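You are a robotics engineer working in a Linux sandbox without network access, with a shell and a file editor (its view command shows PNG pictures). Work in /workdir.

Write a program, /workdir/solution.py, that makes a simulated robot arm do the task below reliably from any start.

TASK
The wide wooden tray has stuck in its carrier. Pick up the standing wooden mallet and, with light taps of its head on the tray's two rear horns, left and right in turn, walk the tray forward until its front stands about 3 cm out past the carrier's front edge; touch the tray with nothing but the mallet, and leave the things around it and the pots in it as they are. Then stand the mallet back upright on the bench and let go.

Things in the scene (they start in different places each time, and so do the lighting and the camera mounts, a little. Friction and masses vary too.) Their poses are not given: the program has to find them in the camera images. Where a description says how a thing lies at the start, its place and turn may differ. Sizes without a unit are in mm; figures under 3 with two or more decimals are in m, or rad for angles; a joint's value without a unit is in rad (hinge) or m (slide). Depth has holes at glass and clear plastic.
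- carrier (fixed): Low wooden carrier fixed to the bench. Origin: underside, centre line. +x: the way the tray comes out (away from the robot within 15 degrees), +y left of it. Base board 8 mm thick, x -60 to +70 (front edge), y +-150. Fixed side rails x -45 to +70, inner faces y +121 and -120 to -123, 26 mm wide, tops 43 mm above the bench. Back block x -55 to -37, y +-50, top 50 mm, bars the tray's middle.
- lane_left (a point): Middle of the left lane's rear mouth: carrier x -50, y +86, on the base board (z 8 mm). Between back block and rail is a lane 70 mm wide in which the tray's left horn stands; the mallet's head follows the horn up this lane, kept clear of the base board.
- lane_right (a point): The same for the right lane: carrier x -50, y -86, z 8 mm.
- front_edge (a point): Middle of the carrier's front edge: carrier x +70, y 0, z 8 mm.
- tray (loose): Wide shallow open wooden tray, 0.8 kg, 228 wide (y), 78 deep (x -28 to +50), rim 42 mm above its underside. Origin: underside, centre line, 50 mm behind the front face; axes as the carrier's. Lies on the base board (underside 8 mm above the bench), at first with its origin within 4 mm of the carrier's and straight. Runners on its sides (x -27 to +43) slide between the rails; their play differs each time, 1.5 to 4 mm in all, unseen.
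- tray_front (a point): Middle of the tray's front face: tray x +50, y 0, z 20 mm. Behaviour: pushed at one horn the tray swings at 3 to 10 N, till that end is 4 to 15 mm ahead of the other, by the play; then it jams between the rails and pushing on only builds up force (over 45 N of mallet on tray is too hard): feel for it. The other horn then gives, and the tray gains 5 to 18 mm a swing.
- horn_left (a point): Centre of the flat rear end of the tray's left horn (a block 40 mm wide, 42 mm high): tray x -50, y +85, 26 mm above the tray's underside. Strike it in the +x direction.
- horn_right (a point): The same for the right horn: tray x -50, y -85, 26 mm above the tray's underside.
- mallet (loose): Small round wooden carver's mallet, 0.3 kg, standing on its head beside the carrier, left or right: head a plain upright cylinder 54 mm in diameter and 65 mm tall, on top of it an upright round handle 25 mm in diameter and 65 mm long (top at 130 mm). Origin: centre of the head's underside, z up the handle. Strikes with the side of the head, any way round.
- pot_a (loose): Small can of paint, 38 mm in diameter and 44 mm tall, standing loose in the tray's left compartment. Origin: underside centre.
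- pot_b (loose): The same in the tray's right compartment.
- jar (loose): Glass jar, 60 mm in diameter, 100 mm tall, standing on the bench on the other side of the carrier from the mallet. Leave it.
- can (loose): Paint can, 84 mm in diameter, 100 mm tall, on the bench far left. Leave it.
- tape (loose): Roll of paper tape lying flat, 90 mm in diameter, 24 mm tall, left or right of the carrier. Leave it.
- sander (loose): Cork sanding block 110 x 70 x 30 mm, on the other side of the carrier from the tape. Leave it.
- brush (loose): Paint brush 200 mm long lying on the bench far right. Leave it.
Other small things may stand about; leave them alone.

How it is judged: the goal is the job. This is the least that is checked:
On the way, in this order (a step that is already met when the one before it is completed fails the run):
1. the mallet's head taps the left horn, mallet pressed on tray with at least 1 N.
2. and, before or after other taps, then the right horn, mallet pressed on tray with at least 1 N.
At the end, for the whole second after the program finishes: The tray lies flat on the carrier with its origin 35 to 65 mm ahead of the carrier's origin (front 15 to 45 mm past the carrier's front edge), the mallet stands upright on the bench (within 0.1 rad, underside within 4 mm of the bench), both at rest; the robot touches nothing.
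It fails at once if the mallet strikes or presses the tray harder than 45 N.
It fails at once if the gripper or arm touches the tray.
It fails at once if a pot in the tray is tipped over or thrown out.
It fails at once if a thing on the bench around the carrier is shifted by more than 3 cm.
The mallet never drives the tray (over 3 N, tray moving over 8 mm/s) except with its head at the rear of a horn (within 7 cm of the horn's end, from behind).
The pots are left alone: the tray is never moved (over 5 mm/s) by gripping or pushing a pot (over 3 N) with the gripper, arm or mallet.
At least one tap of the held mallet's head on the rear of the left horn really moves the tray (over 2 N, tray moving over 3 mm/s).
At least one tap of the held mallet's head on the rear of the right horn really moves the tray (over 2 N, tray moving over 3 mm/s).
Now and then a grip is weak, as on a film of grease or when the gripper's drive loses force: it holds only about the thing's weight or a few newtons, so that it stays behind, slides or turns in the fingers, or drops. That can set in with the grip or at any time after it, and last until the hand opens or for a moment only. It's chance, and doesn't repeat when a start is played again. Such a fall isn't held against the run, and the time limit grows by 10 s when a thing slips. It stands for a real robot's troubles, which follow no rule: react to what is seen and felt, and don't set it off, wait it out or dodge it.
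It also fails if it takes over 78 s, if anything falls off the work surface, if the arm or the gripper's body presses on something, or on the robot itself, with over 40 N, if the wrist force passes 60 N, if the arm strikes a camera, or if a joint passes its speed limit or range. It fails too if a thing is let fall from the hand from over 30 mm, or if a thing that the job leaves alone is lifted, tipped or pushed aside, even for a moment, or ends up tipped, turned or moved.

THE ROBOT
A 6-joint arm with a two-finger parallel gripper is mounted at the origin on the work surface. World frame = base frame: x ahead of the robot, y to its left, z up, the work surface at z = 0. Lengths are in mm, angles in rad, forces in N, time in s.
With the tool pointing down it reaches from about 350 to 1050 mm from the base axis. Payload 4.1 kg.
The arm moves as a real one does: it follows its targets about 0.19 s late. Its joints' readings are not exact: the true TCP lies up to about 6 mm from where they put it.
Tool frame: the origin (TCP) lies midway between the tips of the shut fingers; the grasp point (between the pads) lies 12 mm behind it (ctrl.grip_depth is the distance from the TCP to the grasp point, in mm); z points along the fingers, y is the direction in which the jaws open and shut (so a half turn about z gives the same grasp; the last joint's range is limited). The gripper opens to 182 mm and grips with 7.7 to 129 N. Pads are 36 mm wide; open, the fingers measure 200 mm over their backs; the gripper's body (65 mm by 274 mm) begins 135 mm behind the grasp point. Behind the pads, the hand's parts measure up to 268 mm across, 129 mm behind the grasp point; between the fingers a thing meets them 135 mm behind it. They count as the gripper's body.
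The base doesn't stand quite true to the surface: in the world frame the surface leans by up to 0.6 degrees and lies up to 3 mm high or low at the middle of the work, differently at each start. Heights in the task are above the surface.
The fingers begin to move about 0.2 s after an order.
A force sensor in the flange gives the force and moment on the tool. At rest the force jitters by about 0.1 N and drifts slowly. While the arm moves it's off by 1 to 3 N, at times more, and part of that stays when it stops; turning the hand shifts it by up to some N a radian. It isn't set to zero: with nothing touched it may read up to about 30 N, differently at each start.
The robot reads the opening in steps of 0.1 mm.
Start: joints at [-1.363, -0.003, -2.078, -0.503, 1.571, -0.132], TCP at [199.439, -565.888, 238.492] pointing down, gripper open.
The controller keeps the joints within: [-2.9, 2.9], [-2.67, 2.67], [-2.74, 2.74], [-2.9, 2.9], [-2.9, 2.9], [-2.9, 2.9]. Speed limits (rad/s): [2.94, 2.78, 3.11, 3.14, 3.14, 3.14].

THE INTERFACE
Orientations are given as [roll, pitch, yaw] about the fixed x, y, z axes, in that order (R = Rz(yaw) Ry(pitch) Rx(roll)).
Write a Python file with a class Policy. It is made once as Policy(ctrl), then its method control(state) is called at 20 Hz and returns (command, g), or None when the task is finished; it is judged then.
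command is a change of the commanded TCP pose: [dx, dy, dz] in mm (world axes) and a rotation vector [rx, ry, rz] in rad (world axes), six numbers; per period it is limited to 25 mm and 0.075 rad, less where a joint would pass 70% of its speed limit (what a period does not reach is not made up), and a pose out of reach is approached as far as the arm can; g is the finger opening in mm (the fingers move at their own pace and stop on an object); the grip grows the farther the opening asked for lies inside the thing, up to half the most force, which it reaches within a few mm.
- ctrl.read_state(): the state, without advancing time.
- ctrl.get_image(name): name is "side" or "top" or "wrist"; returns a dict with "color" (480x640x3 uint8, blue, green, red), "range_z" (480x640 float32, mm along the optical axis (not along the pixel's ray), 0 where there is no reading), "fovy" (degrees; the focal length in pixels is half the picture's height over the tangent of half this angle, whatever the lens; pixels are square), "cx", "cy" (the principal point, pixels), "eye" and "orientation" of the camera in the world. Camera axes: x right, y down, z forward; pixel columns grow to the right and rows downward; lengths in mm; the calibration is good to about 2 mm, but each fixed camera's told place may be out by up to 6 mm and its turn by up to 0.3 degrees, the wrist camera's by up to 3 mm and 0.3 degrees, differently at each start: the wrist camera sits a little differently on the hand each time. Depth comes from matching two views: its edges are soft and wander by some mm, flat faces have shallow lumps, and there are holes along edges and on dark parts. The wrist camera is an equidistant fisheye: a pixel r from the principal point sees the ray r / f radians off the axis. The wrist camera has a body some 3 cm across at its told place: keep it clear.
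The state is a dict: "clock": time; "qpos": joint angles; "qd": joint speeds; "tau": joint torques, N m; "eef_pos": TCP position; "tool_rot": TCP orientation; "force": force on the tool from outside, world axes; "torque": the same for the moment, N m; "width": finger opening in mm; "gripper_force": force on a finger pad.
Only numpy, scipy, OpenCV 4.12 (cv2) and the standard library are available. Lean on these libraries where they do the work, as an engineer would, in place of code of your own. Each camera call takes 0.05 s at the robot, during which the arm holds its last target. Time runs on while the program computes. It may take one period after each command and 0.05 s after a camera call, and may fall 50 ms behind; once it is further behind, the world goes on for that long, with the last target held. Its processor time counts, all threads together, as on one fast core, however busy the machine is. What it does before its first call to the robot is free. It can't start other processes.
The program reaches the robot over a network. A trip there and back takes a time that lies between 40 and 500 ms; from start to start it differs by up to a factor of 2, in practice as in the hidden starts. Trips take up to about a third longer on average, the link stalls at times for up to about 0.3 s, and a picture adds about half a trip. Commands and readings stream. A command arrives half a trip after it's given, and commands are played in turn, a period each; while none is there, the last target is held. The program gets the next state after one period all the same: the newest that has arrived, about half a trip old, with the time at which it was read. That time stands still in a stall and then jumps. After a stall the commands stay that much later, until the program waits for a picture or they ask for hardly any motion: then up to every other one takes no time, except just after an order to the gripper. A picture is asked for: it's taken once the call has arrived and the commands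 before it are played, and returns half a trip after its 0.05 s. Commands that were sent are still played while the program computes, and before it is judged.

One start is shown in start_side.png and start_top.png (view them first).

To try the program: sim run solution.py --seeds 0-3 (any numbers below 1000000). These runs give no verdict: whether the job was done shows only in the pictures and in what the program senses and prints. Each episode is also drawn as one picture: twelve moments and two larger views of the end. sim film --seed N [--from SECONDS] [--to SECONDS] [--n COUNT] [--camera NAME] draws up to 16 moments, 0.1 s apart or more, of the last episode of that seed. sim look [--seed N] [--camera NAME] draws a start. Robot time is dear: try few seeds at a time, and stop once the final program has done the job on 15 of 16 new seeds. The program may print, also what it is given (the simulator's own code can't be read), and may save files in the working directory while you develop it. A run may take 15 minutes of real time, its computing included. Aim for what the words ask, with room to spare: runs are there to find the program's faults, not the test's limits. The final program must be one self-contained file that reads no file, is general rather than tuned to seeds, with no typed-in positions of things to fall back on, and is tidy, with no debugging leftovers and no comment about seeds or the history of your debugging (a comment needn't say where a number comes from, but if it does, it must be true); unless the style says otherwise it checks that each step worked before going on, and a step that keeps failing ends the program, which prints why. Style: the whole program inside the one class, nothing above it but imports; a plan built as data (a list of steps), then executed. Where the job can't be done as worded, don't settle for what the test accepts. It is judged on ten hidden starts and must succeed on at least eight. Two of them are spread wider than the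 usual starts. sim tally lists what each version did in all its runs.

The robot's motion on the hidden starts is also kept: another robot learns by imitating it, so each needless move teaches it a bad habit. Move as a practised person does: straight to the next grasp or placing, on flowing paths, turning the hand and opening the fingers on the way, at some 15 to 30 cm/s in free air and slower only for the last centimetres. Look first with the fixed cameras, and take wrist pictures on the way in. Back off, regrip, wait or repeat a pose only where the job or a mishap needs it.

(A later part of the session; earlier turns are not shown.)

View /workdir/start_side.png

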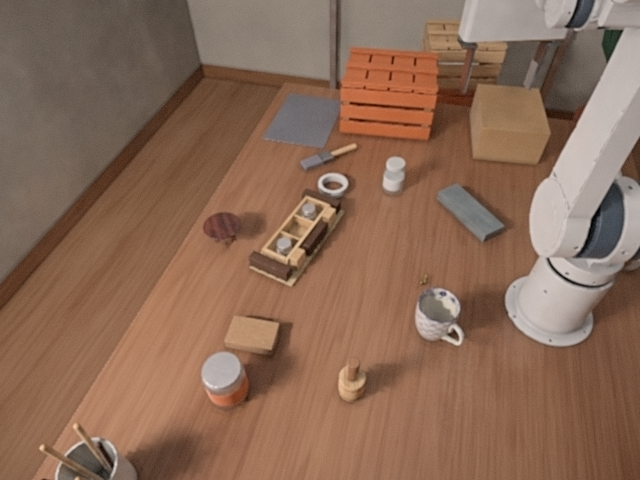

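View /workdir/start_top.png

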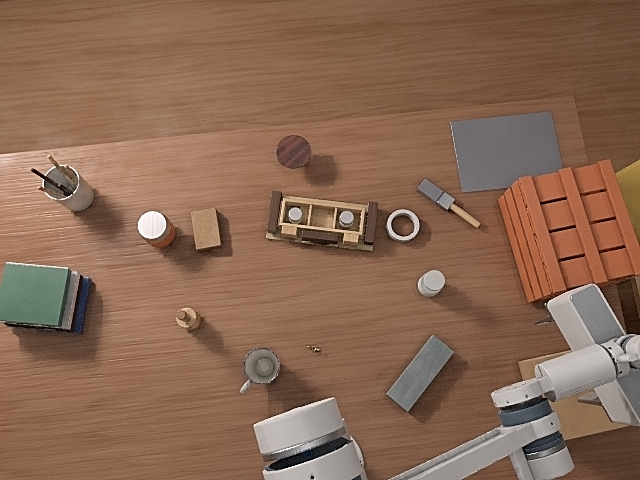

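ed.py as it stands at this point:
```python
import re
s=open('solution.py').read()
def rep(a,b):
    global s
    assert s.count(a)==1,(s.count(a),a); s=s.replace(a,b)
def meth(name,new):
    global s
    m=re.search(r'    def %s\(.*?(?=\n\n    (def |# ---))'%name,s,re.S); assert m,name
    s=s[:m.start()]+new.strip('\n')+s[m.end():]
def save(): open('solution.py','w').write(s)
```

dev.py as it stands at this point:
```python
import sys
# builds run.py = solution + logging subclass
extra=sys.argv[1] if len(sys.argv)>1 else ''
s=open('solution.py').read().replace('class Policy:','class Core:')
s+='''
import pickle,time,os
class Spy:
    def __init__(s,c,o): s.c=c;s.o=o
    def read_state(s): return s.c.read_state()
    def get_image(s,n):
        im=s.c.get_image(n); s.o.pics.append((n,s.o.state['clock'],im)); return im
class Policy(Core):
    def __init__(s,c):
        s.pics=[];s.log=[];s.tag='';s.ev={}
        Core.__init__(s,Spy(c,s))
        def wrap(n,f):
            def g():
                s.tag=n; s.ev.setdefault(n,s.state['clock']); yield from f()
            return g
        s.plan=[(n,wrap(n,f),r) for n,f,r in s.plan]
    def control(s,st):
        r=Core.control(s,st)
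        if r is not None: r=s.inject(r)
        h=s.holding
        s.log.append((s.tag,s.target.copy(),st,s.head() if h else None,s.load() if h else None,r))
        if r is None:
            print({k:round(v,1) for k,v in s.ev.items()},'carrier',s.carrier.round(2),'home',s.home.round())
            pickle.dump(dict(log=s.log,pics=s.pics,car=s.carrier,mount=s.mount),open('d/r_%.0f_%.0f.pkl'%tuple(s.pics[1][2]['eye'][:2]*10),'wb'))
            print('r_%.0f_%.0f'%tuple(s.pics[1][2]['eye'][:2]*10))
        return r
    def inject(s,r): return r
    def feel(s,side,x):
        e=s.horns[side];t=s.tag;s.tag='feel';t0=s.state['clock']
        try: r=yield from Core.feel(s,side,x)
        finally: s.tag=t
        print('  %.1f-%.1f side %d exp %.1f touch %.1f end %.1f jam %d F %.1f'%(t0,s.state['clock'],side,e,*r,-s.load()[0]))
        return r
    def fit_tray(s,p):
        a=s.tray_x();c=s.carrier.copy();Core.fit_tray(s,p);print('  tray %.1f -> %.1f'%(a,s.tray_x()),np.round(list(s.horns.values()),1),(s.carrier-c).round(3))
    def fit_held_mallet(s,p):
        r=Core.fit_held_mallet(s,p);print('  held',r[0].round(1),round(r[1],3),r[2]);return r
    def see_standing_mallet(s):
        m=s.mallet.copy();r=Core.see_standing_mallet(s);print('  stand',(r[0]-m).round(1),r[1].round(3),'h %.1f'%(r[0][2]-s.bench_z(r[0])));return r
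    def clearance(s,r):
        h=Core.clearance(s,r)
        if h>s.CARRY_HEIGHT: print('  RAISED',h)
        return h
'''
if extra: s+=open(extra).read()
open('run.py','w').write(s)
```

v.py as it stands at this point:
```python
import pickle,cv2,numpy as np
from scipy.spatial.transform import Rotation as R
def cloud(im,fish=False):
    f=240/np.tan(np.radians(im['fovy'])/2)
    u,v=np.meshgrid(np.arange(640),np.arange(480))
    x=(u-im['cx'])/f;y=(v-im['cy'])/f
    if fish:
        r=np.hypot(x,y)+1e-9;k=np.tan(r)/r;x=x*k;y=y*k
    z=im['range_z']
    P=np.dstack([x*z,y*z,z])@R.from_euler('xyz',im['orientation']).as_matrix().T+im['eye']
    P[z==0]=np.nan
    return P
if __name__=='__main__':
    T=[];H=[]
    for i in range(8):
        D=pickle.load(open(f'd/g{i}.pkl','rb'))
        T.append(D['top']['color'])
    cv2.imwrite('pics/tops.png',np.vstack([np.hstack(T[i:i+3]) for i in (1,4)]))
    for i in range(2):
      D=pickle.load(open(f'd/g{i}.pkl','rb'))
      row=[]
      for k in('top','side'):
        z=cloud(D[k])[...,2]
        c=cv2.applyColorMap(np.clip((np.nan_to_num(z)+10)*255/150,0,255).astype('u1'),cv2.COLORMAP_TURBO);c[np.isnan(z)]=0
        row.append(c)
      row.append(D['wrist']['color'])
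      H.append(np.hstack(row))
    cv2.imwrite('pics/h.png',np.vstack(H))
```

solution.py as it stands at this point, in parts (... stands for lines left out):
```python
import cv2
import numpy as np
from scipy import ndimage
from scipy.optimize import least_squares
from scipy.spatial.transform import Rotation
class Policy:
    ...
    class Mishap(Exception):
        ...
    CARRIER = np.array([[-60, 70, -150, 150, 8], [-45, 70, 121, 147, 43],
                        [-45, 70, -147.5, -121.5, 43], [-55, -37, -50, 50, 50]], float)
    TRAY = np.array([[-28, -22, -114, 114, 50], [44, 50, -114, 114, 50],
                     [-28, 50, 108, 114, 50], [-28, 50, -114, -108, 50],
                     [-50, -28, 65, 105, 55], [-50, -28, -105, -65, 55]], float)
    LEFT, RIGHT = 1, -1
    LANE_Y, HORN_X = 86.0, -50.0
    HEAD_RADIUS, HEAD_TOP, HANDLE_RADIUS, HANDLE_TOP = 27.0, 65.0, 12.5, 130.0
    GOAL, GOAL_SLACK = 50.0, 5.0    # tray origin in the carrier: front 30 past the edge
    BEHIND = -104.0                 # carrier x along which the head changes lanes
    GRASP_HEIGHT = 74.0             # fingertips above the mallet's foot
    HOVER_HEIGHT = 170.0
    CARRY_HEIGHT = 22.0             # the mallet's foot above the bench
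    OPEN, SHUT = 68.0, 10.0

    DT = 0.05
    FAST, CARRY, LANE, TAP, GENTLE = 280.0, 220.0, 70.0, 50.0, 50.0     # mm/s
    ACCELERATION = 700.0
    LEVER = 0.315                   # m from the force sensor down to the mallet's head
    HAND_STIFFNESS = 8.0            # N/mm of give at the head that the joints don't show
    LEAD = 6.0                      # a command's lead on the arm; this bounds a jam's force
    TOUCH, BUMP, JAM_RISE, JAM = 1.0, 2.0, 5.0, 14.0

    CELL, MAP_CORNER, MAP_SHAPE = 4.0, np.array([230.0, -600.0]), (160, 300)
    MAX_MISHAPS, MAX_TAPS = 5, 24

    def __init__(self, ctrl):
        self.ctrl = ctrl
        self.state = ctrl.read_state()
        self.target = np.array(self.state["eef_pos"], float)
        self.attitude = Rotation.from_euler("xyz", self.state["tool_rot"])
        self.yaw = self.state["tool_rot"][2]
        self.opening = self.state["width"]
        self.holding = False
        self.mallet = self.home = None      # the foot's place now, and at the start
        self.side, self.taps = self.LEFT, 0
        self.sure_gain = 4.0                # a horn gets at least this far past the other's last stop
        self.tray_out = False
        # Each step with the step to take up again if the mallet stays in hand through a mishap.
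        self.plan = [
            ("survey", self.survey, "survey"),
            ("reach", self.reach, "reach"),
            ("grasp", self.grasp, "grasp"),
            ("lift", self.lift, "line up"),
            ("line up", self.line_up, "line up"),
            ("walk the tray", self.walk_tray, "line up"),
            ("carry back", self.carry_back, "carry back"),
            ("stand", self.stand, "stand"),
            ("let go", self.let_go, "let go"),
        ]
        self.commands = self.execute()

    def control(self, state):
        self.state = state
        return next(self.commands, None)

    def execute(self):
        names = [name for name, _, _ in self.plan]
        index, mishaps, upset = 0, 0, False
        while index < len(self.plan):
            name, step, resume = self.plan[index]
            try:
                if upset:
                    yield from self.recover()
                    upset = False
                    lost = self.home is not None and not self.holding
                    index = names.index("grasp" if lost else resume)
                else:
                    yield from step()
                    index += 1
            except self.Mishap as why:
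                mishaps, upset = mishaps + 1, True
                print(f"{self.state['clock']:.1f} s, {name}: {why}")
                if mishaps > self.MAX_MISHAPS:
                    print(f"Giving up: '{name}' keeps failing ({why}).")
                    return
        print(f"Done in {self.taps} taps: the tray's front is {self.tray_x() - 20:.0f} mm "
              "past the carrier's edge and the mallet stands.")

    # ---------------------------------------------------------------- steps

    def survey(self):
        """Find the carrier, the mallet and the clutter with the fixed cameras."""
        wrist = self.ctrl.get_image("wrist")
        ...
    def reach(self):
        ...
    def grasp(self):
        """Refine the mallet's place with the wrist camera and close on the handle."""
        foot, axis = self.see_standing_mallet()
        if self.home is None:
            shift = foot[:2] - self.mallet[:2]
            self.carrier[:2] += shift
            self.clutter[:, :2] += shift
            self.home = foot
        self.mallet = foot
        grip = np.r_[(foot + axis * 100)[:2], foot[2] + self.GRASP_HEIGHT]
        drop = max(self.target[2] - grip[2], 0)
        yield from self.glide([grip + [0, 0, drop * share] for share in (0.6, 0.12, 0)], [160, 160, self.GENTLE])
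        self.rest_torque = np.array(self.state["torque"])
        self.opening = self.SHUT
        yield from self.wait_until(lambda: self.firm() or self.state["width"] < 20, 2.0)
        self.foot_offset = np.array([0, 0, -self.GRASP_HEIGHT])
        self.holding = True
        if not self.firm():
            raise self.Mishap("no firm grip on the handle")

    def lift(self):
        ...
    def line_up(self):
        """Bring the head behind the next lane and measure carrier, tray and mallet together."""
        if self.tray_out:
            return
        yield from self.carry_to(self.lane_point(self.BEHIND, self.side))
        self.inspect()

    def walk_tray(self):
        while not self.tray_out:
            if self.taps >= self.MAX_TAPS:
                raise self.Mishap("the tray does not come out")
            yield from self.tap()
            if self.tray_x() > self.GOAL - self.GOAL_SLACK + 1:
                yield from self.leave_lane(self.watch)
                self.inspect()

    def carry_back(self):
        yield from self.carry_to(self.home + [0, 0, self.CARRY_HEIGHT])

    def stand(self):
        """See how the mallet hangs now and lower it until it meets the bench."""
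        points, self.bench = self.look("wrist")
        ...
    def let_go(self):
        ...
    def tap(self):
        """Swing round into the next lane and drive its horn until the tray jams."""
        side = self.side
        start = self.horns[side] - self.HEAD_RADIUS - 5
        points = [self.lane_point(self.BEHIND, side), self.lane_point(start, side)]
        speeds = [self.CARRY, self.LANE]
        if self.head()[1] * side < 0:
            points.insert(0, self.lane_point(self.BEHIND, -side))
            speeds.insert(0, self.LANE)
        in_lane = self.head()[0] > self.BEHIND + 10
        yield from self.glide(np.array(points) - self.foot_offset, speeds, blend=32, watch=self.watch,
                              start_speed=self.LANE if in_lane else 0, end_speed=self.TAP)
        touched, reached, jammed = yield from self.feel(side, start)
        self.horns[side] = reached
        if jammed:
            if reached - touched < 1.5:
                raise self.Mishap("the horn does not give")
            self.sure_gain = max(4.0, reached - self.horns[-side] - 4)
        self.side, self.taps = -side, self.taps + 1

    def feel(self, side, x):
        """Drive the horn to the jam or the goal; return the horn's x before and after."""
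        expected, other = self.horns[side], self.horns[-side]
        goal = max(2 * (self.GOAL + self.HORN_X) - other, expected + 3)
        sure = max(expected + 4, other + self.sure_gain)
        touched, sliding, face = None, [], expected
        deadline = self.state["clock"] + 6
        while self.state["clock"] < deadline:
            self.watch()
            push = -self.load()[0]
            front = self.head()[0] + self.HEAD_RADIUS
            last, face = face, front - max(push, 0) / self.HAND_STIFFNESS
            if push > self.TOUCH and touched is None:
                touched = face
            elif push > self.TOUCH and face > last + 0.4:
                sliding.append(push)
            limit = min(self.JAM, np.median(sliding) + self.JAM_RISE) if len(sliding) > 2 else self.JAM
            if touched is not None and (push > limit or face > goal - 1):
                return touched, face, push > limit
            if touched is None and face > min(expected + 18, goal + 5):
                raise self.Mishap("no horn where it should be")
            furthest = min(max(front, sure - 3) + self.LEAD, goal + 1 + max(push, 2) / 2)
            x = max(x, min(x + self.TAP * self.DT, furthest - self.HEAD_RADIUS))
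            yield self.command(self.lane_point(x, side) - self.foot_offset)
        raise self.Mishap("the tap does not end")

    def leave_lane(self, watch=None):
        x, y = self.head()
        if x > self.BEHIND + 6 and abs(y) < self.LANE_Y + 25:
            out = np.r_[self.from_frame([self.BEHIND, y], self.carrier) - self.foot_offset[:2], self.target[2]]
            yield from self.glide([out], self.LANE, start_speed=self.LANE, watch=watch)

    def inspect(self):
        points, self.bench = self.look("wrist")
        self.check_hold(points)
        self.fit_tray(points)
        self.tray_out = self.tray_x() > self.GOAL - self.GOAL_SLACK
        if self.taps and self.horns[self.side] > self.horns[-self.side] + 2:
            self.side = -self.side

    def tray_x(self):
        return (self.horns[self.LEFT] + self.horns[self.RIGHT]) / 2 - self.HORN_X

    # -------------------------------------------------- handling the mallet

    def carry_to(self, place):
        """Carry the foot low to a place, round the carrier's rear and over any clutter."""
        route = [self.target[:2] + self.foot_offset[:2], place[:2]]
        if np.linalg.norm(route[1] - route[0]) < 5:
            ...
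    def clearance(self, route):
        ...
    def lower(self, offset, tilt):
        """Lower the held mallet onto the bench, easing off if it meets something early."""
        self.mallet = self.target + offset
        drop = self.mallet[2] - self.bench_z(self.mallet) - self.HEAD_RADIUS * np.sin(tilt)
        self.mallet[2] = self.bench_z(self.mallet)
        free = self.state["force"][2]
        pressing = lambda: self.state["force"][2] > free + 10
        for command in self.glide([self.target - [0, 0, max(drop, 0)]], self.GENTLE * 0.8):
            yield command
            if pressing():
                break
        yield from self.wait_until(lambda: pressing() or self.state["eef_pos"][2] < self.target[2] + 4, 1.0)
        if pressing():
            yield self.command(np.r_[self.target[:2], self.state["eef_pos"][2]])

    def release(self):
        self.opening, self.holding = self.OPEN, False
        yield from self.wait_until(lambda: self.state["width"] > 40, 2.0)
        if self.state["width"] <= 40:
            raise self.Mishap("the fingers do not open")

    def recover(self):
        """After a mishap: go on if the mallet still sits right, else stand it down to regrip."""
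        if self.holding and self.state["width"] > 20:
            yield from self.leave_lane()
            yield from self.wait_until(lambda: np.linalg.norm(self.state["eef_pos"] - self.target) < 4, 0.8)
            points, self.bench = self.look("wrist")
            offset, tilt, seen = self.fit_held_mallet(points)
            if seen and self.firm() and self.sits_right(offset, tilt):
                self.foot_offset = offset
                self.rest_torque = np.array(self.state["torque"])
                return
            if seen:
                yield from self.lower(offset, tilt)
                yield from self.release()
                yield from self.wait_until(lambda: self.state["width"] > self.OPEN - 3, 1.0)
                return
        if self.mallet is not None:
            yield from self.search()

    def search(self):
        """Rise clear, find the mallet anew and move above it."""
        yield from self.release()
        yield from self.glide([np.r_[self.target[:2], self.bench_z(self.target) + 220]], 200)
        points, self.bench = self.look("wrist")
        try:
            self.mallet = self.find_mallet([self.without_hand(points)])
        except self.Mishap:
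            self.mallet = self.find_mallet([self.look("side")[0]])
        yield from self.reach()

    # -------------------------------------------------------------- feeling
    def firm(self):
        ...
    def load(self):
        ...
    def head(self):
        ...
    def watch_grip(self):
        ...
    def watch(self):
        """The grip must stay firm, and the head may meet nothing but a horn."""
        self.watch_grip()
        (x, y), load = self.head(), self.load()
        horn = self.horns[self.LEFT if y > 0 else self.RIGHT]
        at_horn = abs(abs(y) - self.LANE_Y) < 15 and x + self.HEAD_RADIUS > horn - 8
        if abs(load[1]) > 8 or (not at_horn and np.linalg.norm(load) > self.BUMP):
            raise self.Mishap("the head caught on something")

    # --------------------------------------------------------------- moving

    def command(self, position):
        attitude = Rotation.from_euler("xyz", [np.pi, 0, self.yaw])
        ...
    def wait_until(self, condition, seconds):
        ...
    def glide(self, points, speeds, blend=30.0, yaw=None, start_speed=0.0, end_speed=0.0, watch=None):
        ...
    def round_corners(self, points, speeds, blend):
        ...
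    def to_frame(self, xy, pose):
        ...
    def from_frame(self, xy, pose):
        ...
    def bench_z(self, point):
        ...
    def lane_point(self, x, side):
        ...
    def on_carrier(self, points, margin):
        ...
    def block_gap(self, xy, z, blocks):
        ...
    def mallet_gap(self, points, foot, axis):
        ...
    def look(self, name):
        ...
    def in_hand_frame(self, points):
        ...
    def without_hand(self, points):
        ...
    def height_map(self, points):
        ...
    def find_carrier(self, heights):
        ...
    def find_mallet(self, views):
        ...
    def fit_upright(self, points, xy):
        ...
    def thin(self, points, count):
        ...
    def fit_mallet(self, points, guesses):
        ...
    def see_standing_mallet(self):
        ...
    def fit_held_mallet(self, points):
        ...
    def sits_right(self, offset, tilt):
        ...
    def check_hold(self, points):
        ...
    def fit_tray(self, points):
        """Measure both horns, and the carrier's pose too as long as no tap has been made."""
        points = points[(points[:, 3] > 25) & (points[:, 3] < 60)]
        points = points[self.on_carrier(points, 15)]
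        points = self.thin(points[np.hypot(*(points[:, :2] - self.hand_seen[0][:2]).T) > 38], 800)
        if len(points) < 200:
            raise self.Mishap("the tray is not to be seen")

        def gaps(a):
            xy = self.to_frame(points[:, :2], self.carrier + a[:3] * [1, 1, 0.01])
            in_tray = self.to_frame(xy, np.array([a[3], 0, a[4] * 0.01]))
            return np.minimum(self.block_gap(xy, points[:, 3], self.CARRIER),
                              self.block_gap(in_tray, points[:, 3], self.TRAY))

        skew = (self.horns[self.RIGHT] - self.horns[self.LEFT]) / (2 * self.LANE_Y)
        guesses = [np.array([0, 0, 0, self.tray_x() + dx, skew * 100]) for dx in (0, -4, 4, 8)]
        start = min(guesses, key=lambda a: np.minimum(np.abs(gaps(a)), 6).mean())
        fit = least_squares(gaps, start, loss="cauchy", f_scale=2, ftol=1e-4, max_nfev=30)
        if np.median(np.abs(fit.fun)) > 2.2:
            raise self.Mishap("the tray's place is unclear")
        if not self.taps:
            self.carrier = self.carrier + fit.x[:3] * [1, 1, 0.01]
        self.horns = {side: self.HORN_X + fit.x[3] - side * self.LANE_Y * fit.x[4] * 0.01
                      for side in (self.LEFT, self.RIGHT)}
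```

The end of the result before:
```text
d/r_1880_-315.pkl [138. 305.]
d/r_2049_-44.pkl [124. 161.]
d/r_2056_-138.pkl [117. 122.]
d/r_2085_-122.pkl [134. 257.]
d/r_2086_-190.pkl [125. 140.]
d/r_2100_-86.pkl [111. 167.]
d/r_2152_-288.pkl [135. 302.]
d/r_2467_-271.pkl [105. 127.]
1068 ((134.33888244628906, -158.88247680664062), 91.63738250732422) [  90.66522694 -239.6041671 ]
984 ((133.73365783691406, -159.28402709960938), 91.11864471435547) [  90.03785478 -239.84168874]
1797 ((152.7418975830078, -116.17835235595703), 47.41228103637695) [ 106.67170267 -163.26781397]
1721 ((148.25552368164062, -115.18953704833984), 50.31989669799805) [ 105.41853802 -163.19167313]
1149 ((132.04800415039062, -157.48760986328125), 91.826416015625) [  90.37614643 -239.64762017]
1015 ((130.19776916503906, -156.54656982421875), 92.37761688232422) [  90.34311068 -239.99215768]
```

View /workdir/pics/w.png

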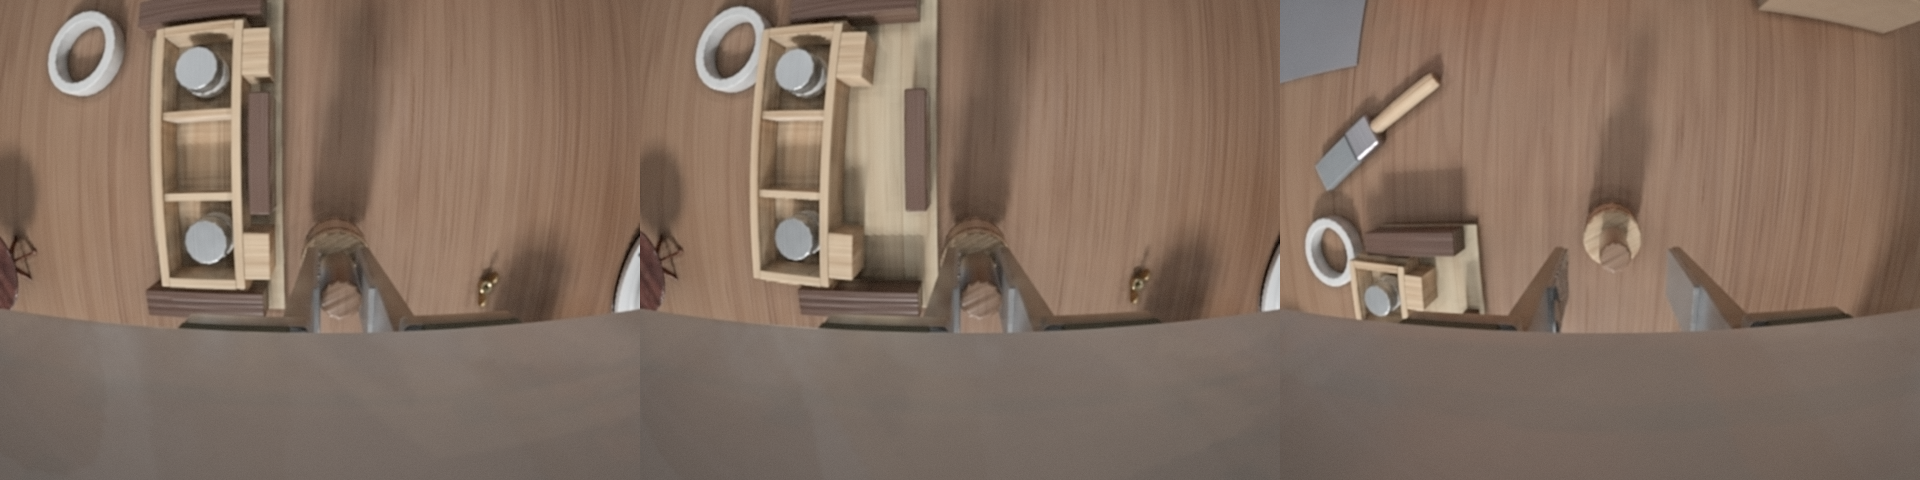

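```bash
cd /workdir; cat > e2.py <<'E'
from ed import *
meth('execute','''
    def execute(self):
        names = [name for name, _, _ in self.plan]
        index, mishaps, upset = 0, 0, False
        while index < len(self.plan):
            name, step, resume = self.plan[index]
            try:
                if upset:
                    index = names.index((yield from self.recover()) or resume)
                    upset = False
                else:
                    yield from step()
                    index += 1
            except self.Mishap as why:
                mishaps, upset = mishaps + 1, True
                print(f"{self.state['clock']:.1f} s, {name}: {why}")
                if mishaps > self.MAX_MISHAPS:
                    print(f"Giving up: '{name}' keeps failing ({why}).")
                    return
        short = "" if self.tray_x() > self.GOAL - self.GOAL_SLACK else " (a thing ahead bars the rest)"
        print(f"The mallet stands. After {self.taps} taps the tray's front is "
              f"{self.tray_x() - 20:.0f} mm past the carrier's edge{short}.")
''')
meth('walk_tray','''
    def walk_tray(self):
        while not self.tray_out:
            if self.taps >= self.MAX_TAPS:
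                raise self.Mishap("the tray does not come out")
            yield from self.tap()
            if self.tray_x() > self.GOAL - self.GOAL_SLACK or not self.has_room(self.side):
                yield from self.leave_lane(self.watch)
                self.inspect()
''')
rep('''            if reached - touched < 1.5:
''','''            if self.taps and reached - touched < 1:
''')
rep('''        goal = max(2 * (self.GOAL + self.HORN_X) - other, expected + 3)
''','''        goal = self.stroke_end(side)
''')
rep("face > goal - 1):","face > goal - 1.5):")
rep('''            if touched is None and face > min(expected + 18, goal + 5):
                raise self.Mishap("no horn where it should be")
            furthest = min(max(front, sure - 3) + self.LEAD, goal + 1 + max(push, 2) / 2)
            x = max(x, min(x + self.TAP * self.DT, furthest - self.HEAD_RADIUS))
''','''            if touched is None and face > min(expected + 18, goal + 2):
                raise self.Mishap("no horn where it should be")
            furthest = min(max(front, sure - 3) + self.LEAD, goal + max(push, 0) / 4)
            x += np.clip(furthest - self.HEAD_RADIUS - x, self.CREEP * self.DT, self.TAP * self.DT)
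''')
rep("FAST, CARRY, LANE, TAP, GENTLE = 280.0, 220.0, 70.0, 50.0, 50.0     # mm/s","FAST, CARRY, LANE, TAP, GENTLE, CREEP = 280.0, 220.0, 70.0, 50.0, 45.0, 2.0     # mm/s")
rep("self.GENTLE * 0.8","self.GENTLE")
rep('''    def leave_lane(''','''    def stroke_end(self, side):
        """How far a horn may go: until the tray is out, or its front nears a thing ahead."""
        own, other = self.horns[side], self.horns[-side]
        stroke = max(2 * (self.GOAL - self.tray_x()) - 3, 8)
        x, y = self.ahead.T
        share = 0.5 + side * y / (2 * self.LANE_Y)
        front = 100 + share * own + (1 - share) * other
        # On the struck side, room is kept for what the other horn's next tap drags along.
        room = x - front - np.where(share > 0.5, 7, 3)
        return own + np.min(room / (share + np.maximum(1 - share, 0) * self.DRAG), initial=stroke)

    def has_room(self, side):
        return self.stroke_end(side) > self.horns[side] + 4

    def leave_lane(''')
rep('''    TOUCH, BUMP''','''    DRAG = 0.3                      # share of a stroke by which the other horn comes along
    TOUCH, BUMP''')
meth('inspect','''
    def inspect(self):
        """Measure the tray and the hold on the mallet, and choose the next horn."""
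        points, self.bench = self.look("wrist")
        self.fit_tray(points)
        if not self.taps:
            self.ahead = self.things_ahead(points)
        elif self.horns[self.side] > self.horns[-self.side] + 2:
            self.side = -self.side
        self.tray_out = self.tray_x() > self.GOAL - self.GOAL_SLACK or not self.has_room(self.side)
        self.check_hold(points)
''')
rep('''    def fit_tray(''','''    def things_ahead(self, points):
        """Carrier (x, y) of whatever stands in the tray's way, without stray depth points."""
        xy = self.to_frame(points[points[:, 3] > 11, :2], self.carrier)
        xy = xy[(xy[:, 0] > 80) & (xy[:, 0] < 150) & (np.abs(xy[:, 1]) < 119)]
        return xy[cKDTree(xy).query_ball_point(xy, 5, return_length=True) >= 8] if len(xy) else xy

    def fit_tray(''')
rep("from scipy.spatial.transform","from scipy.spatial import cKDTree\nfrom scipy.spatial.transform")
rep('''        guesses = [np.array([0, 0, 0, self.tray_x() + dx, skew * 100]) for dx in (0, -4, 4, 8)]
''','''        shifts, slides = ((0,), (0, -4, 4, 8, 14)) if self.taps else ((-8, 0, 8), (0,))
        guesses = [np.array([dx, dy, 0, self.tray_x() + slide, skew * 100])
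                   for dx in shifts for dy in shifts for slide in slides]
''')
rep("self.HEAD_RADIUS * np.sin(tilt)\n","self.HEAD_RADIUS * np.sin(tilt) + 1\n")
meth('recover','''
    def recover(self):
        """Get over a mishap; return the step to go on with, or None to resume the plan."""
        if self.home is None:
            return "survey" if self.mallet is None else (yield from self.search())
        if self.holding and self.state["width"] > 20:
            yield from self.leave_lane()
            yield from self.wait_until(lambda: np.linalg.norm(self.state["eef_pos"] - self.target) < 4, 0.8)
            points, self.bench = self.look("wrist")
            offset, tilt, seen = self.fit_held_mallet(points)
            if seen and self.firm() and self.sits_right(offset, tilt):
                self.foot_offset, self.weights = offset, []
                self.rest_torque = np.array(self.state["torque"])
                return None
            if seen:
                yield from self.lower(offset, tilt)
                yield from self.release()
                yield from self.wait_until(lambda: self.state["width"] > self.OPEN - 3, 1.0)
                return "let go" if self.tray_out else "grasp"
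        return (yield from self.search())
''')
rep('''        yield from self.reach()

    # ------''','''        return "reach"

    # ------''')
rep('''        self.foot_offset = np.array([0, 0, -self.GRASP_HEIGHT])
''','''        self.foot_offset, self.weights = np.array([0, 0, -self.GRASP_HEIGHT]), []
''')
rep('''("grasp", self.grasp, "grasp")''','''("grasp", self.grasp, "lift")''')
rep('''            raise self.Mishap("the head caught on something")
''','''            raise self.Mishap("the head caught on something")
        if not at_horn:
            self.weights = self.weights[-45:] + [-self.state["force"][2]]
            if len(self.weights) > 15 and np.median(self.weights[-5:]) < np.median(self.weights[:-5]) - 2.2:
                raise self.Mishap("the mallet's weight is gone")
''')
rep('"""The grip must stay firm, and the head may meet nothing but a horn."""','"""The grip must stay firm and bear the mallet, and the head may meet nothing but a horn."""')
rep("MAX_MISHAPS, MAX_TAPS = 5, 24","MAX_MISHAPS, MAX_TAPS = 6, 24")
save()
E
python3 e2.py
python3 - <<'E'
s=open('/workdir/dev.py').read()
s=s.replace("    def clearance(","""    def things_ahead(s,p):
        r=Core.things_ahead(s,p)
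        if len(r): print('  ahead',len(r),r[np.argmin(r[:,0])].round())
        return r
    def clearance(""")
open('/workdir/dev.py','w').write(s)
E
cat > inj.py <<'E'
Logged=Policy
class Policy(Logged):
    # emulated slips; the kind is picked from the start
    def control(s,st):
        if not hasattr(s,'kind'): s.kind=None; s.n=0; s.on=None; s.over=False
        if s.kind is None and len(s.pics)>1:
            s.kind=KINDS[round(s.pics[1][2]['eye'][0]*10)]; print('KIND',s.kind)
        if s.on is not None and not s.over and s.kind[2] and 20<st['width']<30 and s.opening==s.SHUT:
            st=dict(st,width=24.0,gripper_force=64.5)
        return Logged.control(s,st)
    def inject(s,r):
        if s.kind is None or s.over: return r
        when,ticks,mask=s.kind
        if s.on is None and s.holding and eval(when): s.on=0; print('SLIP at',s.state['clock'],s.head().round())
        if s.on is None: return r
        if s.opening!=s.SHUT: s.over=True; return r
        s.on+=1
        if s.on>ticks+15: s.over=True
        return (r[0],25.4) if s.on<=ticks else r
KINDS={2152:("s.taps==2 and s.head()[1]>-75",3,True),
       2100:("s.taps==2 and s.head()[1]>-80",999,True),
       2049:("s.tag=='lift'",999,True),
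       2056:("s.taps==3 and s.tag=='feel' and s.head()[0]>-60",3,True),
       2086:("s.tag=='carry back' and s.head()[1]>120",999,False),
       2085:("s.taps==3 and s.tag=='feel'",999,True)}
E
python3 dev.py inj.py; sim run run.py --seeds 0-5
```

```text
seed 0: ran (33.4 s, 0.15 s of it while the program computed)
  peaks (forces smoothed over 0.04 s; joint_speed as a share of its limit): {'wrist_N': 14.98, 'joint_speed': 0.28}
  printed:
    KIND ('s.taps==2 and s.head()[1]>-75', 3, True)
      stand [ -1.2 -10.7  -5.2] [ 0.004 -0.005  1.   ] h -0.7
      held [ -0.8  -0.2 -76.4] 0.018 True
      tray 0.0 -> 0.5 [-49. -50.] [-7.593e+00  5.400e+00 -2.000e-03]
      held [ -1.1   0.3 -76.5] 0.016 True
      8.7-9.6 side 1 exp -49.0 touch -47.8 end -40.0 jam 1 F 8.3
      11.1-12.3 side -1 exp -50.0 touch -44.7 end -29.5 jam 1 F 10.5
    SLIP at 13.2667 [-97. -72.]
    13.8 s, walk the tray: the head caught on something
      held [ -0.1  -9.4 -96.6] 0.034 True
      stand [ 0.6  0.9 -0.9] [ 0.009 -0.005  1.   ] h -0.9
      held [ -0.6   0.7 -74.9] 0.017 True
      tray 15.3 -> 18.2 [-36.6 -27.1] [0. 0. 0.]
      held [  0.2   0.9 -75. ] 0.012 True
      18.2-19.3 side 1 exp -36.6 touch -32.4 end -16.7 jam 1 F 10.7
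      21.4-22.8 side -1 exp -27.1 touch -21.8 end -3.3 jam 1 F 7.5
      25.1-26.1 side 1 exp -16.7 touch -2.9 end 0.4 jam 0 F 1.6
      tray 48.5 -> 48.4 [-1.4 -1.8] [0. 0. 0.]
      held [ -0.8   0.5 -75.1] 0.015 True
      held [ -0.2   1.1 -75.1] 0.015 True
      stand [ 0.9 -1.7 -0.5] [-0.007  0.006  1.   ] h -0.9
    The mallet stands. After 5 taps the tray's front is 28 mm past the carrier's edge.
    {'survey': 0.0, 'reach': 0.0, 'grasp': 4.5, 'lift': 6.2, 'line up': 6.7, 'walk the tray': 8.1, 'carry back': 27.3, 'stand': 28.9, 'let go': 30.3} carrier [ 5.0719e+02  4.4650e+01 -2.5000e-01] home [544. 283.   7.]
    r_2152_-288
seed 1: ran (34.6 s, 0.13 s of it while the program computed)
  peaks (forces smoothed over 0.04 s; joint_speed as a share of its limit): {'wrist_N': 19.2, 'joint_speed': 0.24}
  printed:
    KIND ('s.taps==2 and s.head()[1]>-80', 999, True)
      stand [ 5.6 -9.2 -0.5] [ 0.008 -0.006  1.   ] h -0.1
      held [  2.3  -0.1 -75.6] 0.005 True
      tray 0.0 -> -3.0 [-53.1 -52.9] [-2.13  -2.34   0.008]
      held [  1.8  -0.1 -75.6] 0.008 True
      8.2-8.9 side 1 exp -53.1 touch -52.7 end -45.6 jam 1 F 12.5
      10.3-11.4 side -1 exp -52.9 touch -51.4 end -34.7 jam 1 F 7.3
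    SLIP at 12.1167 [-87. -79.]
    12.5 s, walk the tray: the head caught on something
      held [ 19.2 -43.  -91.8] 0.311 True
      stand [  7.8 -11.8  -0.2] [0.015 0.005 1.   ] h -0.1
      held [ -0.1   1.6 -75.4] 0.028 True
      tray 9.8 -> 12.6 [-42.  -32.7] [0. 0. 0.]
      held [  1.9   1.8 -75.6] 0.012 True
      17.1-17.9 side 1 exp -42.0 touch -41.1 end -23.9 jam 1 F 7.4
      19.9-20.9 side -1 exp -32.7 touch -29.6 end -13.2 jam 1 F 9.3
      23.1-24.2 side 1 exp -23.9 touch -19.7 end 0.5 jam 1 F 8.9
      26.8-27.4 side -1 exp -13.2 touch -9.5 end -4.6 jam 0 F 1.7
      tray 48.0 -> 49.8 [ 2.6 -2.9] [0. 0. 0.]
      held [  0.7   1.4 -75.7] 0.021 True
      held [  2.9   2.2 -75.7] 0.011 True
      stand [-0.  -0.3 -0.1] [ 0.013 -0.003  1.   ] h -0.1
    The mallet stands. After 6 taps the tray's front is 30 mm past the carrier's edge.
    {'survey': 0.0, 'reach': 0.0, 'grasp': 4.2, 'lift': 5.8, 'line up': 6.2, 'walk the tray': 7.7, 'carry back': 28.6, 'stand': 30.9, 'let go': 31.9} carrier [5.9547e+02 6.4300e+00 2.2000e-01] home [542. 222.  -1.]
    r_2100_-86
seed 2: ran (33.43 s, 0.05 s of it while the program computed)
  peaks (forces smoothed over 0.04 s; joint_speed as a share of its limit): {'wrist_N': 25.53, 'joint_speed': 0.31}
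  printed:
    KIND ("s.tag=='lift'", 999, True)
      stand [-12.1   5.9  -5.4] [ 0.015 -0.012  1.   ] h 0.4
    SLIP at 4.0583 [ -30. -212.]
      held [  0.   -0.9 -81.7] 0.009 True
    5.2 s, line up: the head caught on something
      held [   2.8   -6.3 -102.4] 0.03 True
      stand [ 0.6 -2.9  0.2] [ 0.011 -0.013  1.   ] h 0.3
      held [ -1.5   1.  -75.1] 0.032 True
      tray 0.0 -> -0.1 [-49.9 -50.2] [ 3.084e+00 -8.788e+00 -7.000e-03]
      held [ -0.1   0.7 -75.3] 0.014 True
      11.0-11.8 side 1 exp -49.9 touch -48.7 end -44.1 jam 1 F 12.0
      13.3-14.4 side -1 exp -50.2 touch -44.9 end -34.4 jam 1 F 11.0
      16.0-17.0 side 1 exp -44.1 touch -38.1 end -27.6 jam 1 F 13.3
      18.8-19.9 side -1 exp -34.4 touch -29.7 end -17.9 jam 1 F 9.9
      22.0-22.9 side 1 exp -27.6 touch -24.1 end -10.6 jam 1 F 7.3
      25.2-26.5 side -1 exp -17.9 touch -12.4 end 2.0 jam 1 F 14.8
      tray 45.7 -> 49.1 [-5.5  3.6] [0. 0. 0.]
      held [ -0.9   0.9 -75.2] 0.025 True
      held [  0.2   0.8 -75.3] 0.018 True
      stand [-1.3 -0.7  0.1] [ 0.024 -0.017  1.   ] h 0.2
    The mallet stands. After 6 taps the tray's front is 29 mm past the carrier's edge.
    {'survey': 0.0, 'reach': 0.0, 'grasp': 2.4, 'lift': 4.1, 'line up': 4.5, 'walk the tray': 10.3, 'carry back': 27.8, 'stand': 29.3, 'let go': 30.4} carrier [ 4.8695e+02 -1.4091e+02 -2.2000e-01] home [ 407. -332.   -6.]
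    r_2049_-44
seed 3: ran (32.03 s, 0.1 s of it while the program computed)
  peaks (forces smoothed over 0.04 s; joint_speed as a share of its limit): {'wrist_N': 29.75, 'joint_speed': 0.24}
  printed:
    KIND ("s.taps==3 and s.tag=='feel' and s.head()[0]>-60", 3, True)
      stand [-3.3 12.2 -1.6] [-0.003 -0.025  1.   ] h 0.3
      held [  0.4   2.5 -75.5] 0.019 True
      tray 0.0 -> -3.9 [-53.5 -54.2] [-9.5700e-01 -1.2219e+01 -1.0000e-03]
      ahead 189 [ 105. -116.]
      held [  0.6   1.9 -75.8] 0.011 True
      7.1-8.1 side 1 exp -53.5 touch -51.1 end -43.9 jam 1 F 8.2
      9.5-10.7 side -1 exp -54.2 touch -50.4 end -31.8 jam 1 F 9.7
      12.4-13.6 side 1 exp -43.9 touch -40.2 end -20.3 jam 1 F 9.0
    SLIP at 16.225 [-58. -89.]
      15.6-17.2 side -1 exp -31.8 touch -28.6 end -7.1 jam 1 F 11.4
    17.8 s, walk the tray: the head caught on something
      held [ -0.3   1.5 -90.5] 0.012 True
      stand [ 0.1  0.  -0.3] [-0.008 -0.009  1.   ] h -0.3
      held [  0.2   1.2 -74.5] 0.012 True
      tray 36.3 -> 37.0 [-18.8  -7.2] [0. 0. 0.]
      held [  1.1   1.1 -74.4] 0.009 True
      24.1-25.0 side 1 exp -18.8 touch -16.6 end 3.5 jam 0 F 1.9
      tray 48.2 -> 48.5 [ 4.6 -7.6] [0. 0. 0.]
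      held [  0.7   1.2 -74.5] 0.009 True
      held [  0.4   1.2 -74.5] 0.012 True
      stand [ 1.  -0.6 -0.1] [-0.002 -0.011  1.   ] h 0.0
    The mallet stands. After 5 taps the tray's front is 28 mm past the carrier's edge.
    {'survey': 0.0, 'reach': 0.0, 'grasp': 2.4, 'lift': 4.2, 'line up': 4.6, 'walk the tray': 6.4, 'carry back': 26.3, 'stand': 28.0, 'let go': 29.2} carrier [ 5.6770e+02 -1.2597e+02  3.0000e-02] home [ 364. -275.   -4.]
    r_2056_-138
seed 4: ran (32.97 s, 0.1 s of it while the program computed)
  peaks (forces smoothed over 0.04 s; joint_speed as a share of its limit): {'wrist_N': 17.99, 'joint_speed': 0.27}
  printed:
    KIND ("s.tag=='carry back' and s.head()[1]>120", 999, False)
      stand [  1.  -12.5   4.4] [0.007 0.002 1.   ] h -0.2
    7.2 s, lift: the grip gave way
      held [  0.9   0.1 -83. ] 0.01 True
      stand [ 0.3 -1.5 -0.2] [-0.     0.008  1.   ] h -0.2
      held [  0.   -2.6 -76. ] 0.017 True
      tray 0.0 -> -0.5 [-50.4 -50.6] [-2.37   3.509 -0.009]
      held [ -0.2  -2.2 -75.9] 0.014 True
      13.3-14.3 side 1 exp -50.4 touch -48.3 end -40.3 jam 1 F 8.5
      15.7-17.0 side -1 exp -50.6 touch -48.7 end -27.4 jam 1 F 9.4
      18.7-20.0 side 1 exp -40.3 touch -37.2 end -14.8 jam 1 F 8.0
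      22.1-23.5 side -1 exp -27.4 touch -23.5 end 0.9 jam 1 F 7.9
      26.0-26.7 side 1 exp -14.8 touch -11.6 end -5.2 jam 0 F 1.8
      tray 47.9 -> 49.1 [-3.6  1.8] [0. 0. 0.]
      held [ -0.2  -2.1 -75.9] 0.013 True
    SLIP at 28.8333 [-118.  125.]
    29.2 s, carry back: the grip gave way
      held [ -0.1 -33.7 -94.5] 0.217 True
      stand [ 2.1 -9.5 -0.3] [0.012 0.001 1.   ] h -0.3
    The mallet stands. After 5 taps the tray's front is 29 mm past the carrier's edge.
    {'survey': 0.0, 'reach': 0.0, 'grasp': 5.0, 'lift': 6.9, 'line up': 10.1, 'walk the tray': 12.6, 'carry back': 27.9, 'let go': 30.6} carrier [ 5.666e+02 -6.302e+01 -2.200e-01] home [442. 445.  -1.]
    r_2086_-190
seed 5: stopped at 16.52 s: the force at the wrist passed 60 N (16.52 s, 0.14 s of it while the program computed)
  peaks (forces smoothed over 0.04 s; joint_speed as a share of its limit): {'wrist_N': 61.02, 'joint_speed': 0.26}
  printed:
    KIND ("s.taps==3 and s.tag=='feel'", 999, True)
      stand [-6. -8.  1.] [-0.002 -0.014  1.   ] h 0.5
      held [ -0.7   0.  -74.5] 0.011 True
      tray 0.0 -> -4.8 [-55.  -54.5] [ 4.239 -0.454  0.021]
      held [ -0.2   0.2 -74.8] 0.007 True
      8.5-9.2 side 1 exp -55.0 touch -53.8 end -50.8 jam 1 F 14.3
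      10.5-11.4 side -1 exp -54.5 touch -51.6 end -44.1 jam 1 F 11.7
      12.8-13.7 side 1 exp -50.8 touch -47.7 end -39.8 jam 1 F 8.3
    SLIP at 15.2333 [-100.  -68.]
      15.2-16.3 side -1 exp -44.1 touch -44.8 end -31.3 jam 1 F 20.2
seed 0 drawn, picture: /workdir/pics/film_24_0.png
seed 1 drawn, picture: /workdir/pics/film_24_1.png
seed 2 drawn, picture: /workdir/pics/film_24_2.png
seed 3 drawn, picture: /workdir/pics/film_24_3.png
seed 4 drawn, picture: /workdir/pics/film_24_4.png
seed 5 drawn, picture: /workdir/pics/film_24_5.png
6 run
```

```bash
cd /workdir; sim film --seed 5 --from 15.1 --to 16.6 --n 12 --camera wrist;  python3 - <<'E'
import pickle,numpy as np
L=pickle.load(open('d/r_2086_-190.pkl','rb'))['log']
for l in L:
    s=l[2]
    if 6.6<s['clock']<8.8: print(l[0],round(s['clock'],2),round(s['width'],1),round(s['gripper_force'],1),s['eef_pos'][2].round(1),s['force'][2].round(1))
L=pickle.load(open('d/r_2056_-138.pkl','rb'))['log']
for l in L:
    s=l[2]
    if 16<s['clock']<18.3: print(l[0],round(s['clock'],2),l[3].round(1),l[4].round(1),s['eef_pos'][2].round(1),s['force'][2].round(1))
E
```

```text
picture: /workdir/pics/part_0_5.png
grasp 6.64 68.0 0.0 76.8 -2.9
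grasp 6.7 68.0 0.0 75.6 -3.0
grasp 6.74 63.9 0.0 75.3 -2.4
grasp 6.78 56.1 0.0 75.2 -2.5
grasp 6.85 40.9 0.0 75.3 -2.3
grasp 6.9 28.6 0.0 75.2 -2.3
lift 6.94 24.1 64.3 75.1 -5.6
lift 6.98 24.1 64.3 74.9 1.5
lift 7.04 24.1 64.3 74.9 0.3
lift 7.09 24.1 64.3 74.8 2.2
lift 7.15 24.4 27.0 74.7 -3.5
lift 7.2 24.4 23.0 74.6 -1.0
lift 7.25 24.4 22.6 74.6 -1.2
lift 7.3 24.4 22.5 74.6 -1.3
lift 7.34 24.4 22.5 74.7 -3.7
lift 7.4 24.4 22.5 75.4 -5.3
lift 7.45 24.4 22.5 77.0 -5.1
lift 7.49 24.4 22.5 78.7 -4.5
lift 7.54 24.4 22.5 80.4 -4.4
lift 7.58 24.4 22.5 81.3 -4.8
lift 7.63 24.4 22.5 81.9 -5.0
lift 7.97 24.4 22.5 84.0 -4.9
lift 8.01 24.4 22.5 84.3 -4.8
lift 8.07 24.4 22.5 84.5 -5.1
lift 8.12 24.4 22.5 84.6 -4.9
lift 8.17 24.4 22.5 84.6 -5.0
lift 8.22 24.4 22.5 84.7 -4.7
lift 8.27 24.4 22.5 84.7 -4.8
lift 8.31 24.4 22.5 84.7 -4.8
lift 8.37 24.4 22.5 84.7 -4.8
lift 8.42 25.5 0.0 84.7 -3.1
lift 8.47 33.0 0.0 84.7 -3.6
lift 8.52 43.8 0.0 84.9 -2.7
lift 8.57 55.6 0.0 84.7 -3.1
lift 8.6 61.8 0.0 84.4 -3.2
grasp 8.67 66.4 0.0 83.8 -2.7
feel 16.02 [-71.4 -91.2] [-0.  -0.3] 95.6 -3.8
feel 16.07 [-67.6 -90.8] [ 0.1 -0. ] 95.6 -4.6
feel 16.13 [-63.9 -89.9] [ 0.1 -0.1] 95.7 -3.4
feel 16.18 [-60.8 -89.1] [0.1 0. ] 95.7 -3.1
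feel 16.23 [-58.4 -88.5] [0.1 0.1] 95.7 -2.6
feel 16.28 [-55.3 -87.9] [-2.6 -0.8] 95.7 -2.8
feel 16.33 [-52.7 -87.4] [-1.8 -0.3] 95.6 -3.4
feel 16.38 [-50.5 -87.1] [-1.8 -0.4] 95.5 -3.0
feel 16.43 [-47.5 -86.9] [-1.8 -0.3] 95.5 -2.8
feel 16.48 [-44.8 -86.8] [-1.7 -0.4] 95.6 -3.6
feel 16.53 [-42.3 -86.7] [-1.7 -0.4] 95.6 -3.5
feel 16.56 [-41.1 -86.7] [-1.8 -0.6] 95.6 -3.4
feel 16.63 [-38.5 -86.7] [-1.7 -0.5] 95.7 -2.8
feel 16.68 [-37.6 -86.7] [-1.8 -0.5] 95.6 -3.2
feel 16.73 [-37.1 -86.6] [-0.5 -0.1] 95.6 -3.0
feel 16.77 [-36.7 -86.6] [-0.7  0.1] 95.7 -3.2
feel 16.83 [-36.3 -86.7] [-0.4  0.1] 95.9 -1.6
feel 16.88 [-36.1 -86.8] [-4.3 -0.9] 96.1 -1.5
feel 16.93 [-36.1 -86.7] [-0.7 -0.2] 96.0 -2.9
feel 16.98 [-35.9 -86.7] [-3.8  0. ] 95.9 1.7
feel 17.03 [-35.4 -86.8] [-3.6 -0.4] 95.9 1.3
feel 17.08 [-34.5 -86.8] [-3.3 -0.6] 95.9 0.6
feel 17.12 [-33.7 -86.9] [-3.4 -0.5] 96.0 0.5
walk the tray 17.18 [-32.7 -87. ] [-11.4  -0.3] 96.0 10.0
walk the tray 17.23 [-32.1 -87.1] [-15.5  -0.1] 96.0 14.6
walk the tray 17.28 [-31.9 -87.4] [-17.4   1.4] 96.0 16.9
walk the tray 17.33 [-31.7 -87.5] [-19.2   1.7] 96.0 18.9
walk the tray 17.38 [-31.5 -87.6] [-20.6   2.1] 96.1 20.8
walk the tray 17.43 [-31.3 -87.7] [-21.8   2.5] 96.1 22.1
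walk the tray 17.48 [-31.3 -87.7] [-21.5   2.5] 96.1 21.7
walk the tray 17.52 [-31.3 -87.7] [-21.4   2.4] 96.1 21.3
walk the tray 17.56 [-31.3 -87.7] [-20.2   2. ] 96.1 17.5
walk the tray 17.63 [-32.4 -86.7] [ 1.5 -1.3] 96.0 -0.5
walk the tray 17.68 [-34.4 -85.5] [ 3.6 -1.5] 95.9 5.1
walk the tray 17.72 [-36.2 -84.6] [ 2.8 -0.3] 95.9 2.7
walk the tray 17.77 [-40.5 -83.7] [ 3.2 -0. ] 95.8 2.8
walk the tray 17.83 [-45.7 -83.6] [3.3 0.3] 95.8 3.7
walk the tray 17.88 [-49.5 -84. ] [3.2 0.3] 95.7 3.4
walk the tray 17.93 [-54.  -84.5] [3.  0.3] 95.7 3.1
walk the tray 17.98 [-58.1 -84.9] [2.8 0.2] 95.7 2.7
walk the tray 18.02 [-62.1 -85.3] [2.8 0.1] 95.6 3.0
walk the tray 18.08 [-66.6 -85.8] [2.8 0.1] 95.6 2.8
walk the tray 18.12 [-69.8 -86. ] [ 2.8 -0. ] 95.6 2.8
walk the tray 18.18 [-74.  -86.2] [ 2.8 -0.1] 95.5 2.5
walk the tray 18.23 [-77.5 -86.2] [ 2.7 -0.1] 95.5 2.8
walk the tray 18.27 [-80.3 -86.1] [ 2.7 -0.2] 95.5 2.6
```

View /workdir/pics/part_0_5.png

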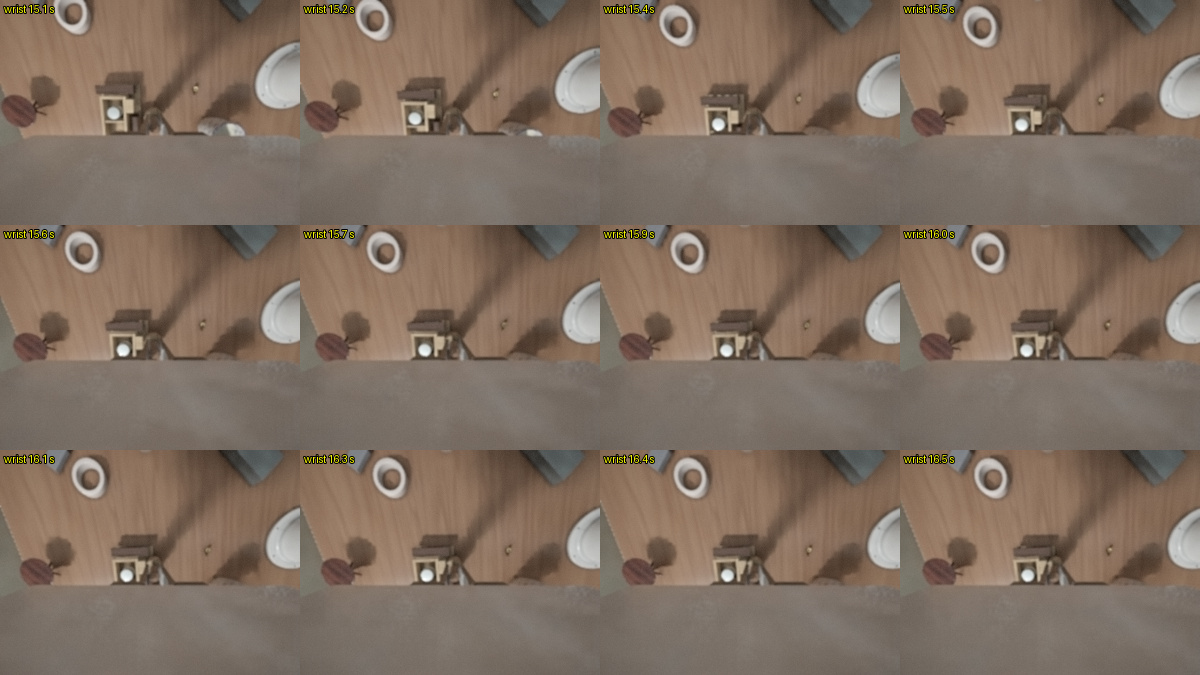

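```bash
cd /workdir; python3 - <<'E'
import pickle,numpy as np,glob
from scipy.ndimage import median_filter
for f in sorted(glob.glob('d/r_*')):
    L=pickle.load(open(f,'rb'))['log']
    L=[l for l in L if l[4] is not None and l[0] in('feel','walk the tray')]
    if '2056' in f: L=[l for l in L if l[2]['clock']<16.3]
    if '2152' in f or '2100' in f: L=[l for l in L if l[2]['clock']>18]
    fz=np.array([l[2]['force'][2] for l in L]);p=np.array([max(-l[4][0],0) for l in L]);z=fz-np.median(fz[p<.7])
    k=p>8
    print(f,'ratio max %.2f'%(z[k]/p[k]).max(),'inst %.1f'%(z-.4*p).max(),'med4 %.1f'%median_filter((z-.3*p)[p<5],4).max(),'med3 %.1f'%median_filter((z-.35*p),3).max())
E
```

```text
d/r_1880_-315.pkl ratio max 0.33 inst 1.9 med4 1.6 med3 1.6
d/r_2049_-44.pkl ratio max 0.32 inst 2.4 med4 1.7 med3 1.7
d/r_2056_-138.pkl ratio max 0.29 inst 1.0 med4 0.9 med3 0.9
d/r_2085_-122.pkl ratio max 0.44 inst 1.9 med4 1.3 med3 1.3
d/r_2086_-190.pkl ratio max 0.32 inst 1.9 med4 1.0 med3 1.0
d/r_2100_-86.pkl ratio max 0.33 inst 1.4 med4 0.7 med3 0.7
d/r_2152_-288.pkl ratio max 0.25 inst 1.8 med4 1.3 med3 1.3
d/r_2467_-271.pkl ratio max 0.30 inst 1.5 med4 1.0 med3 1.0
```

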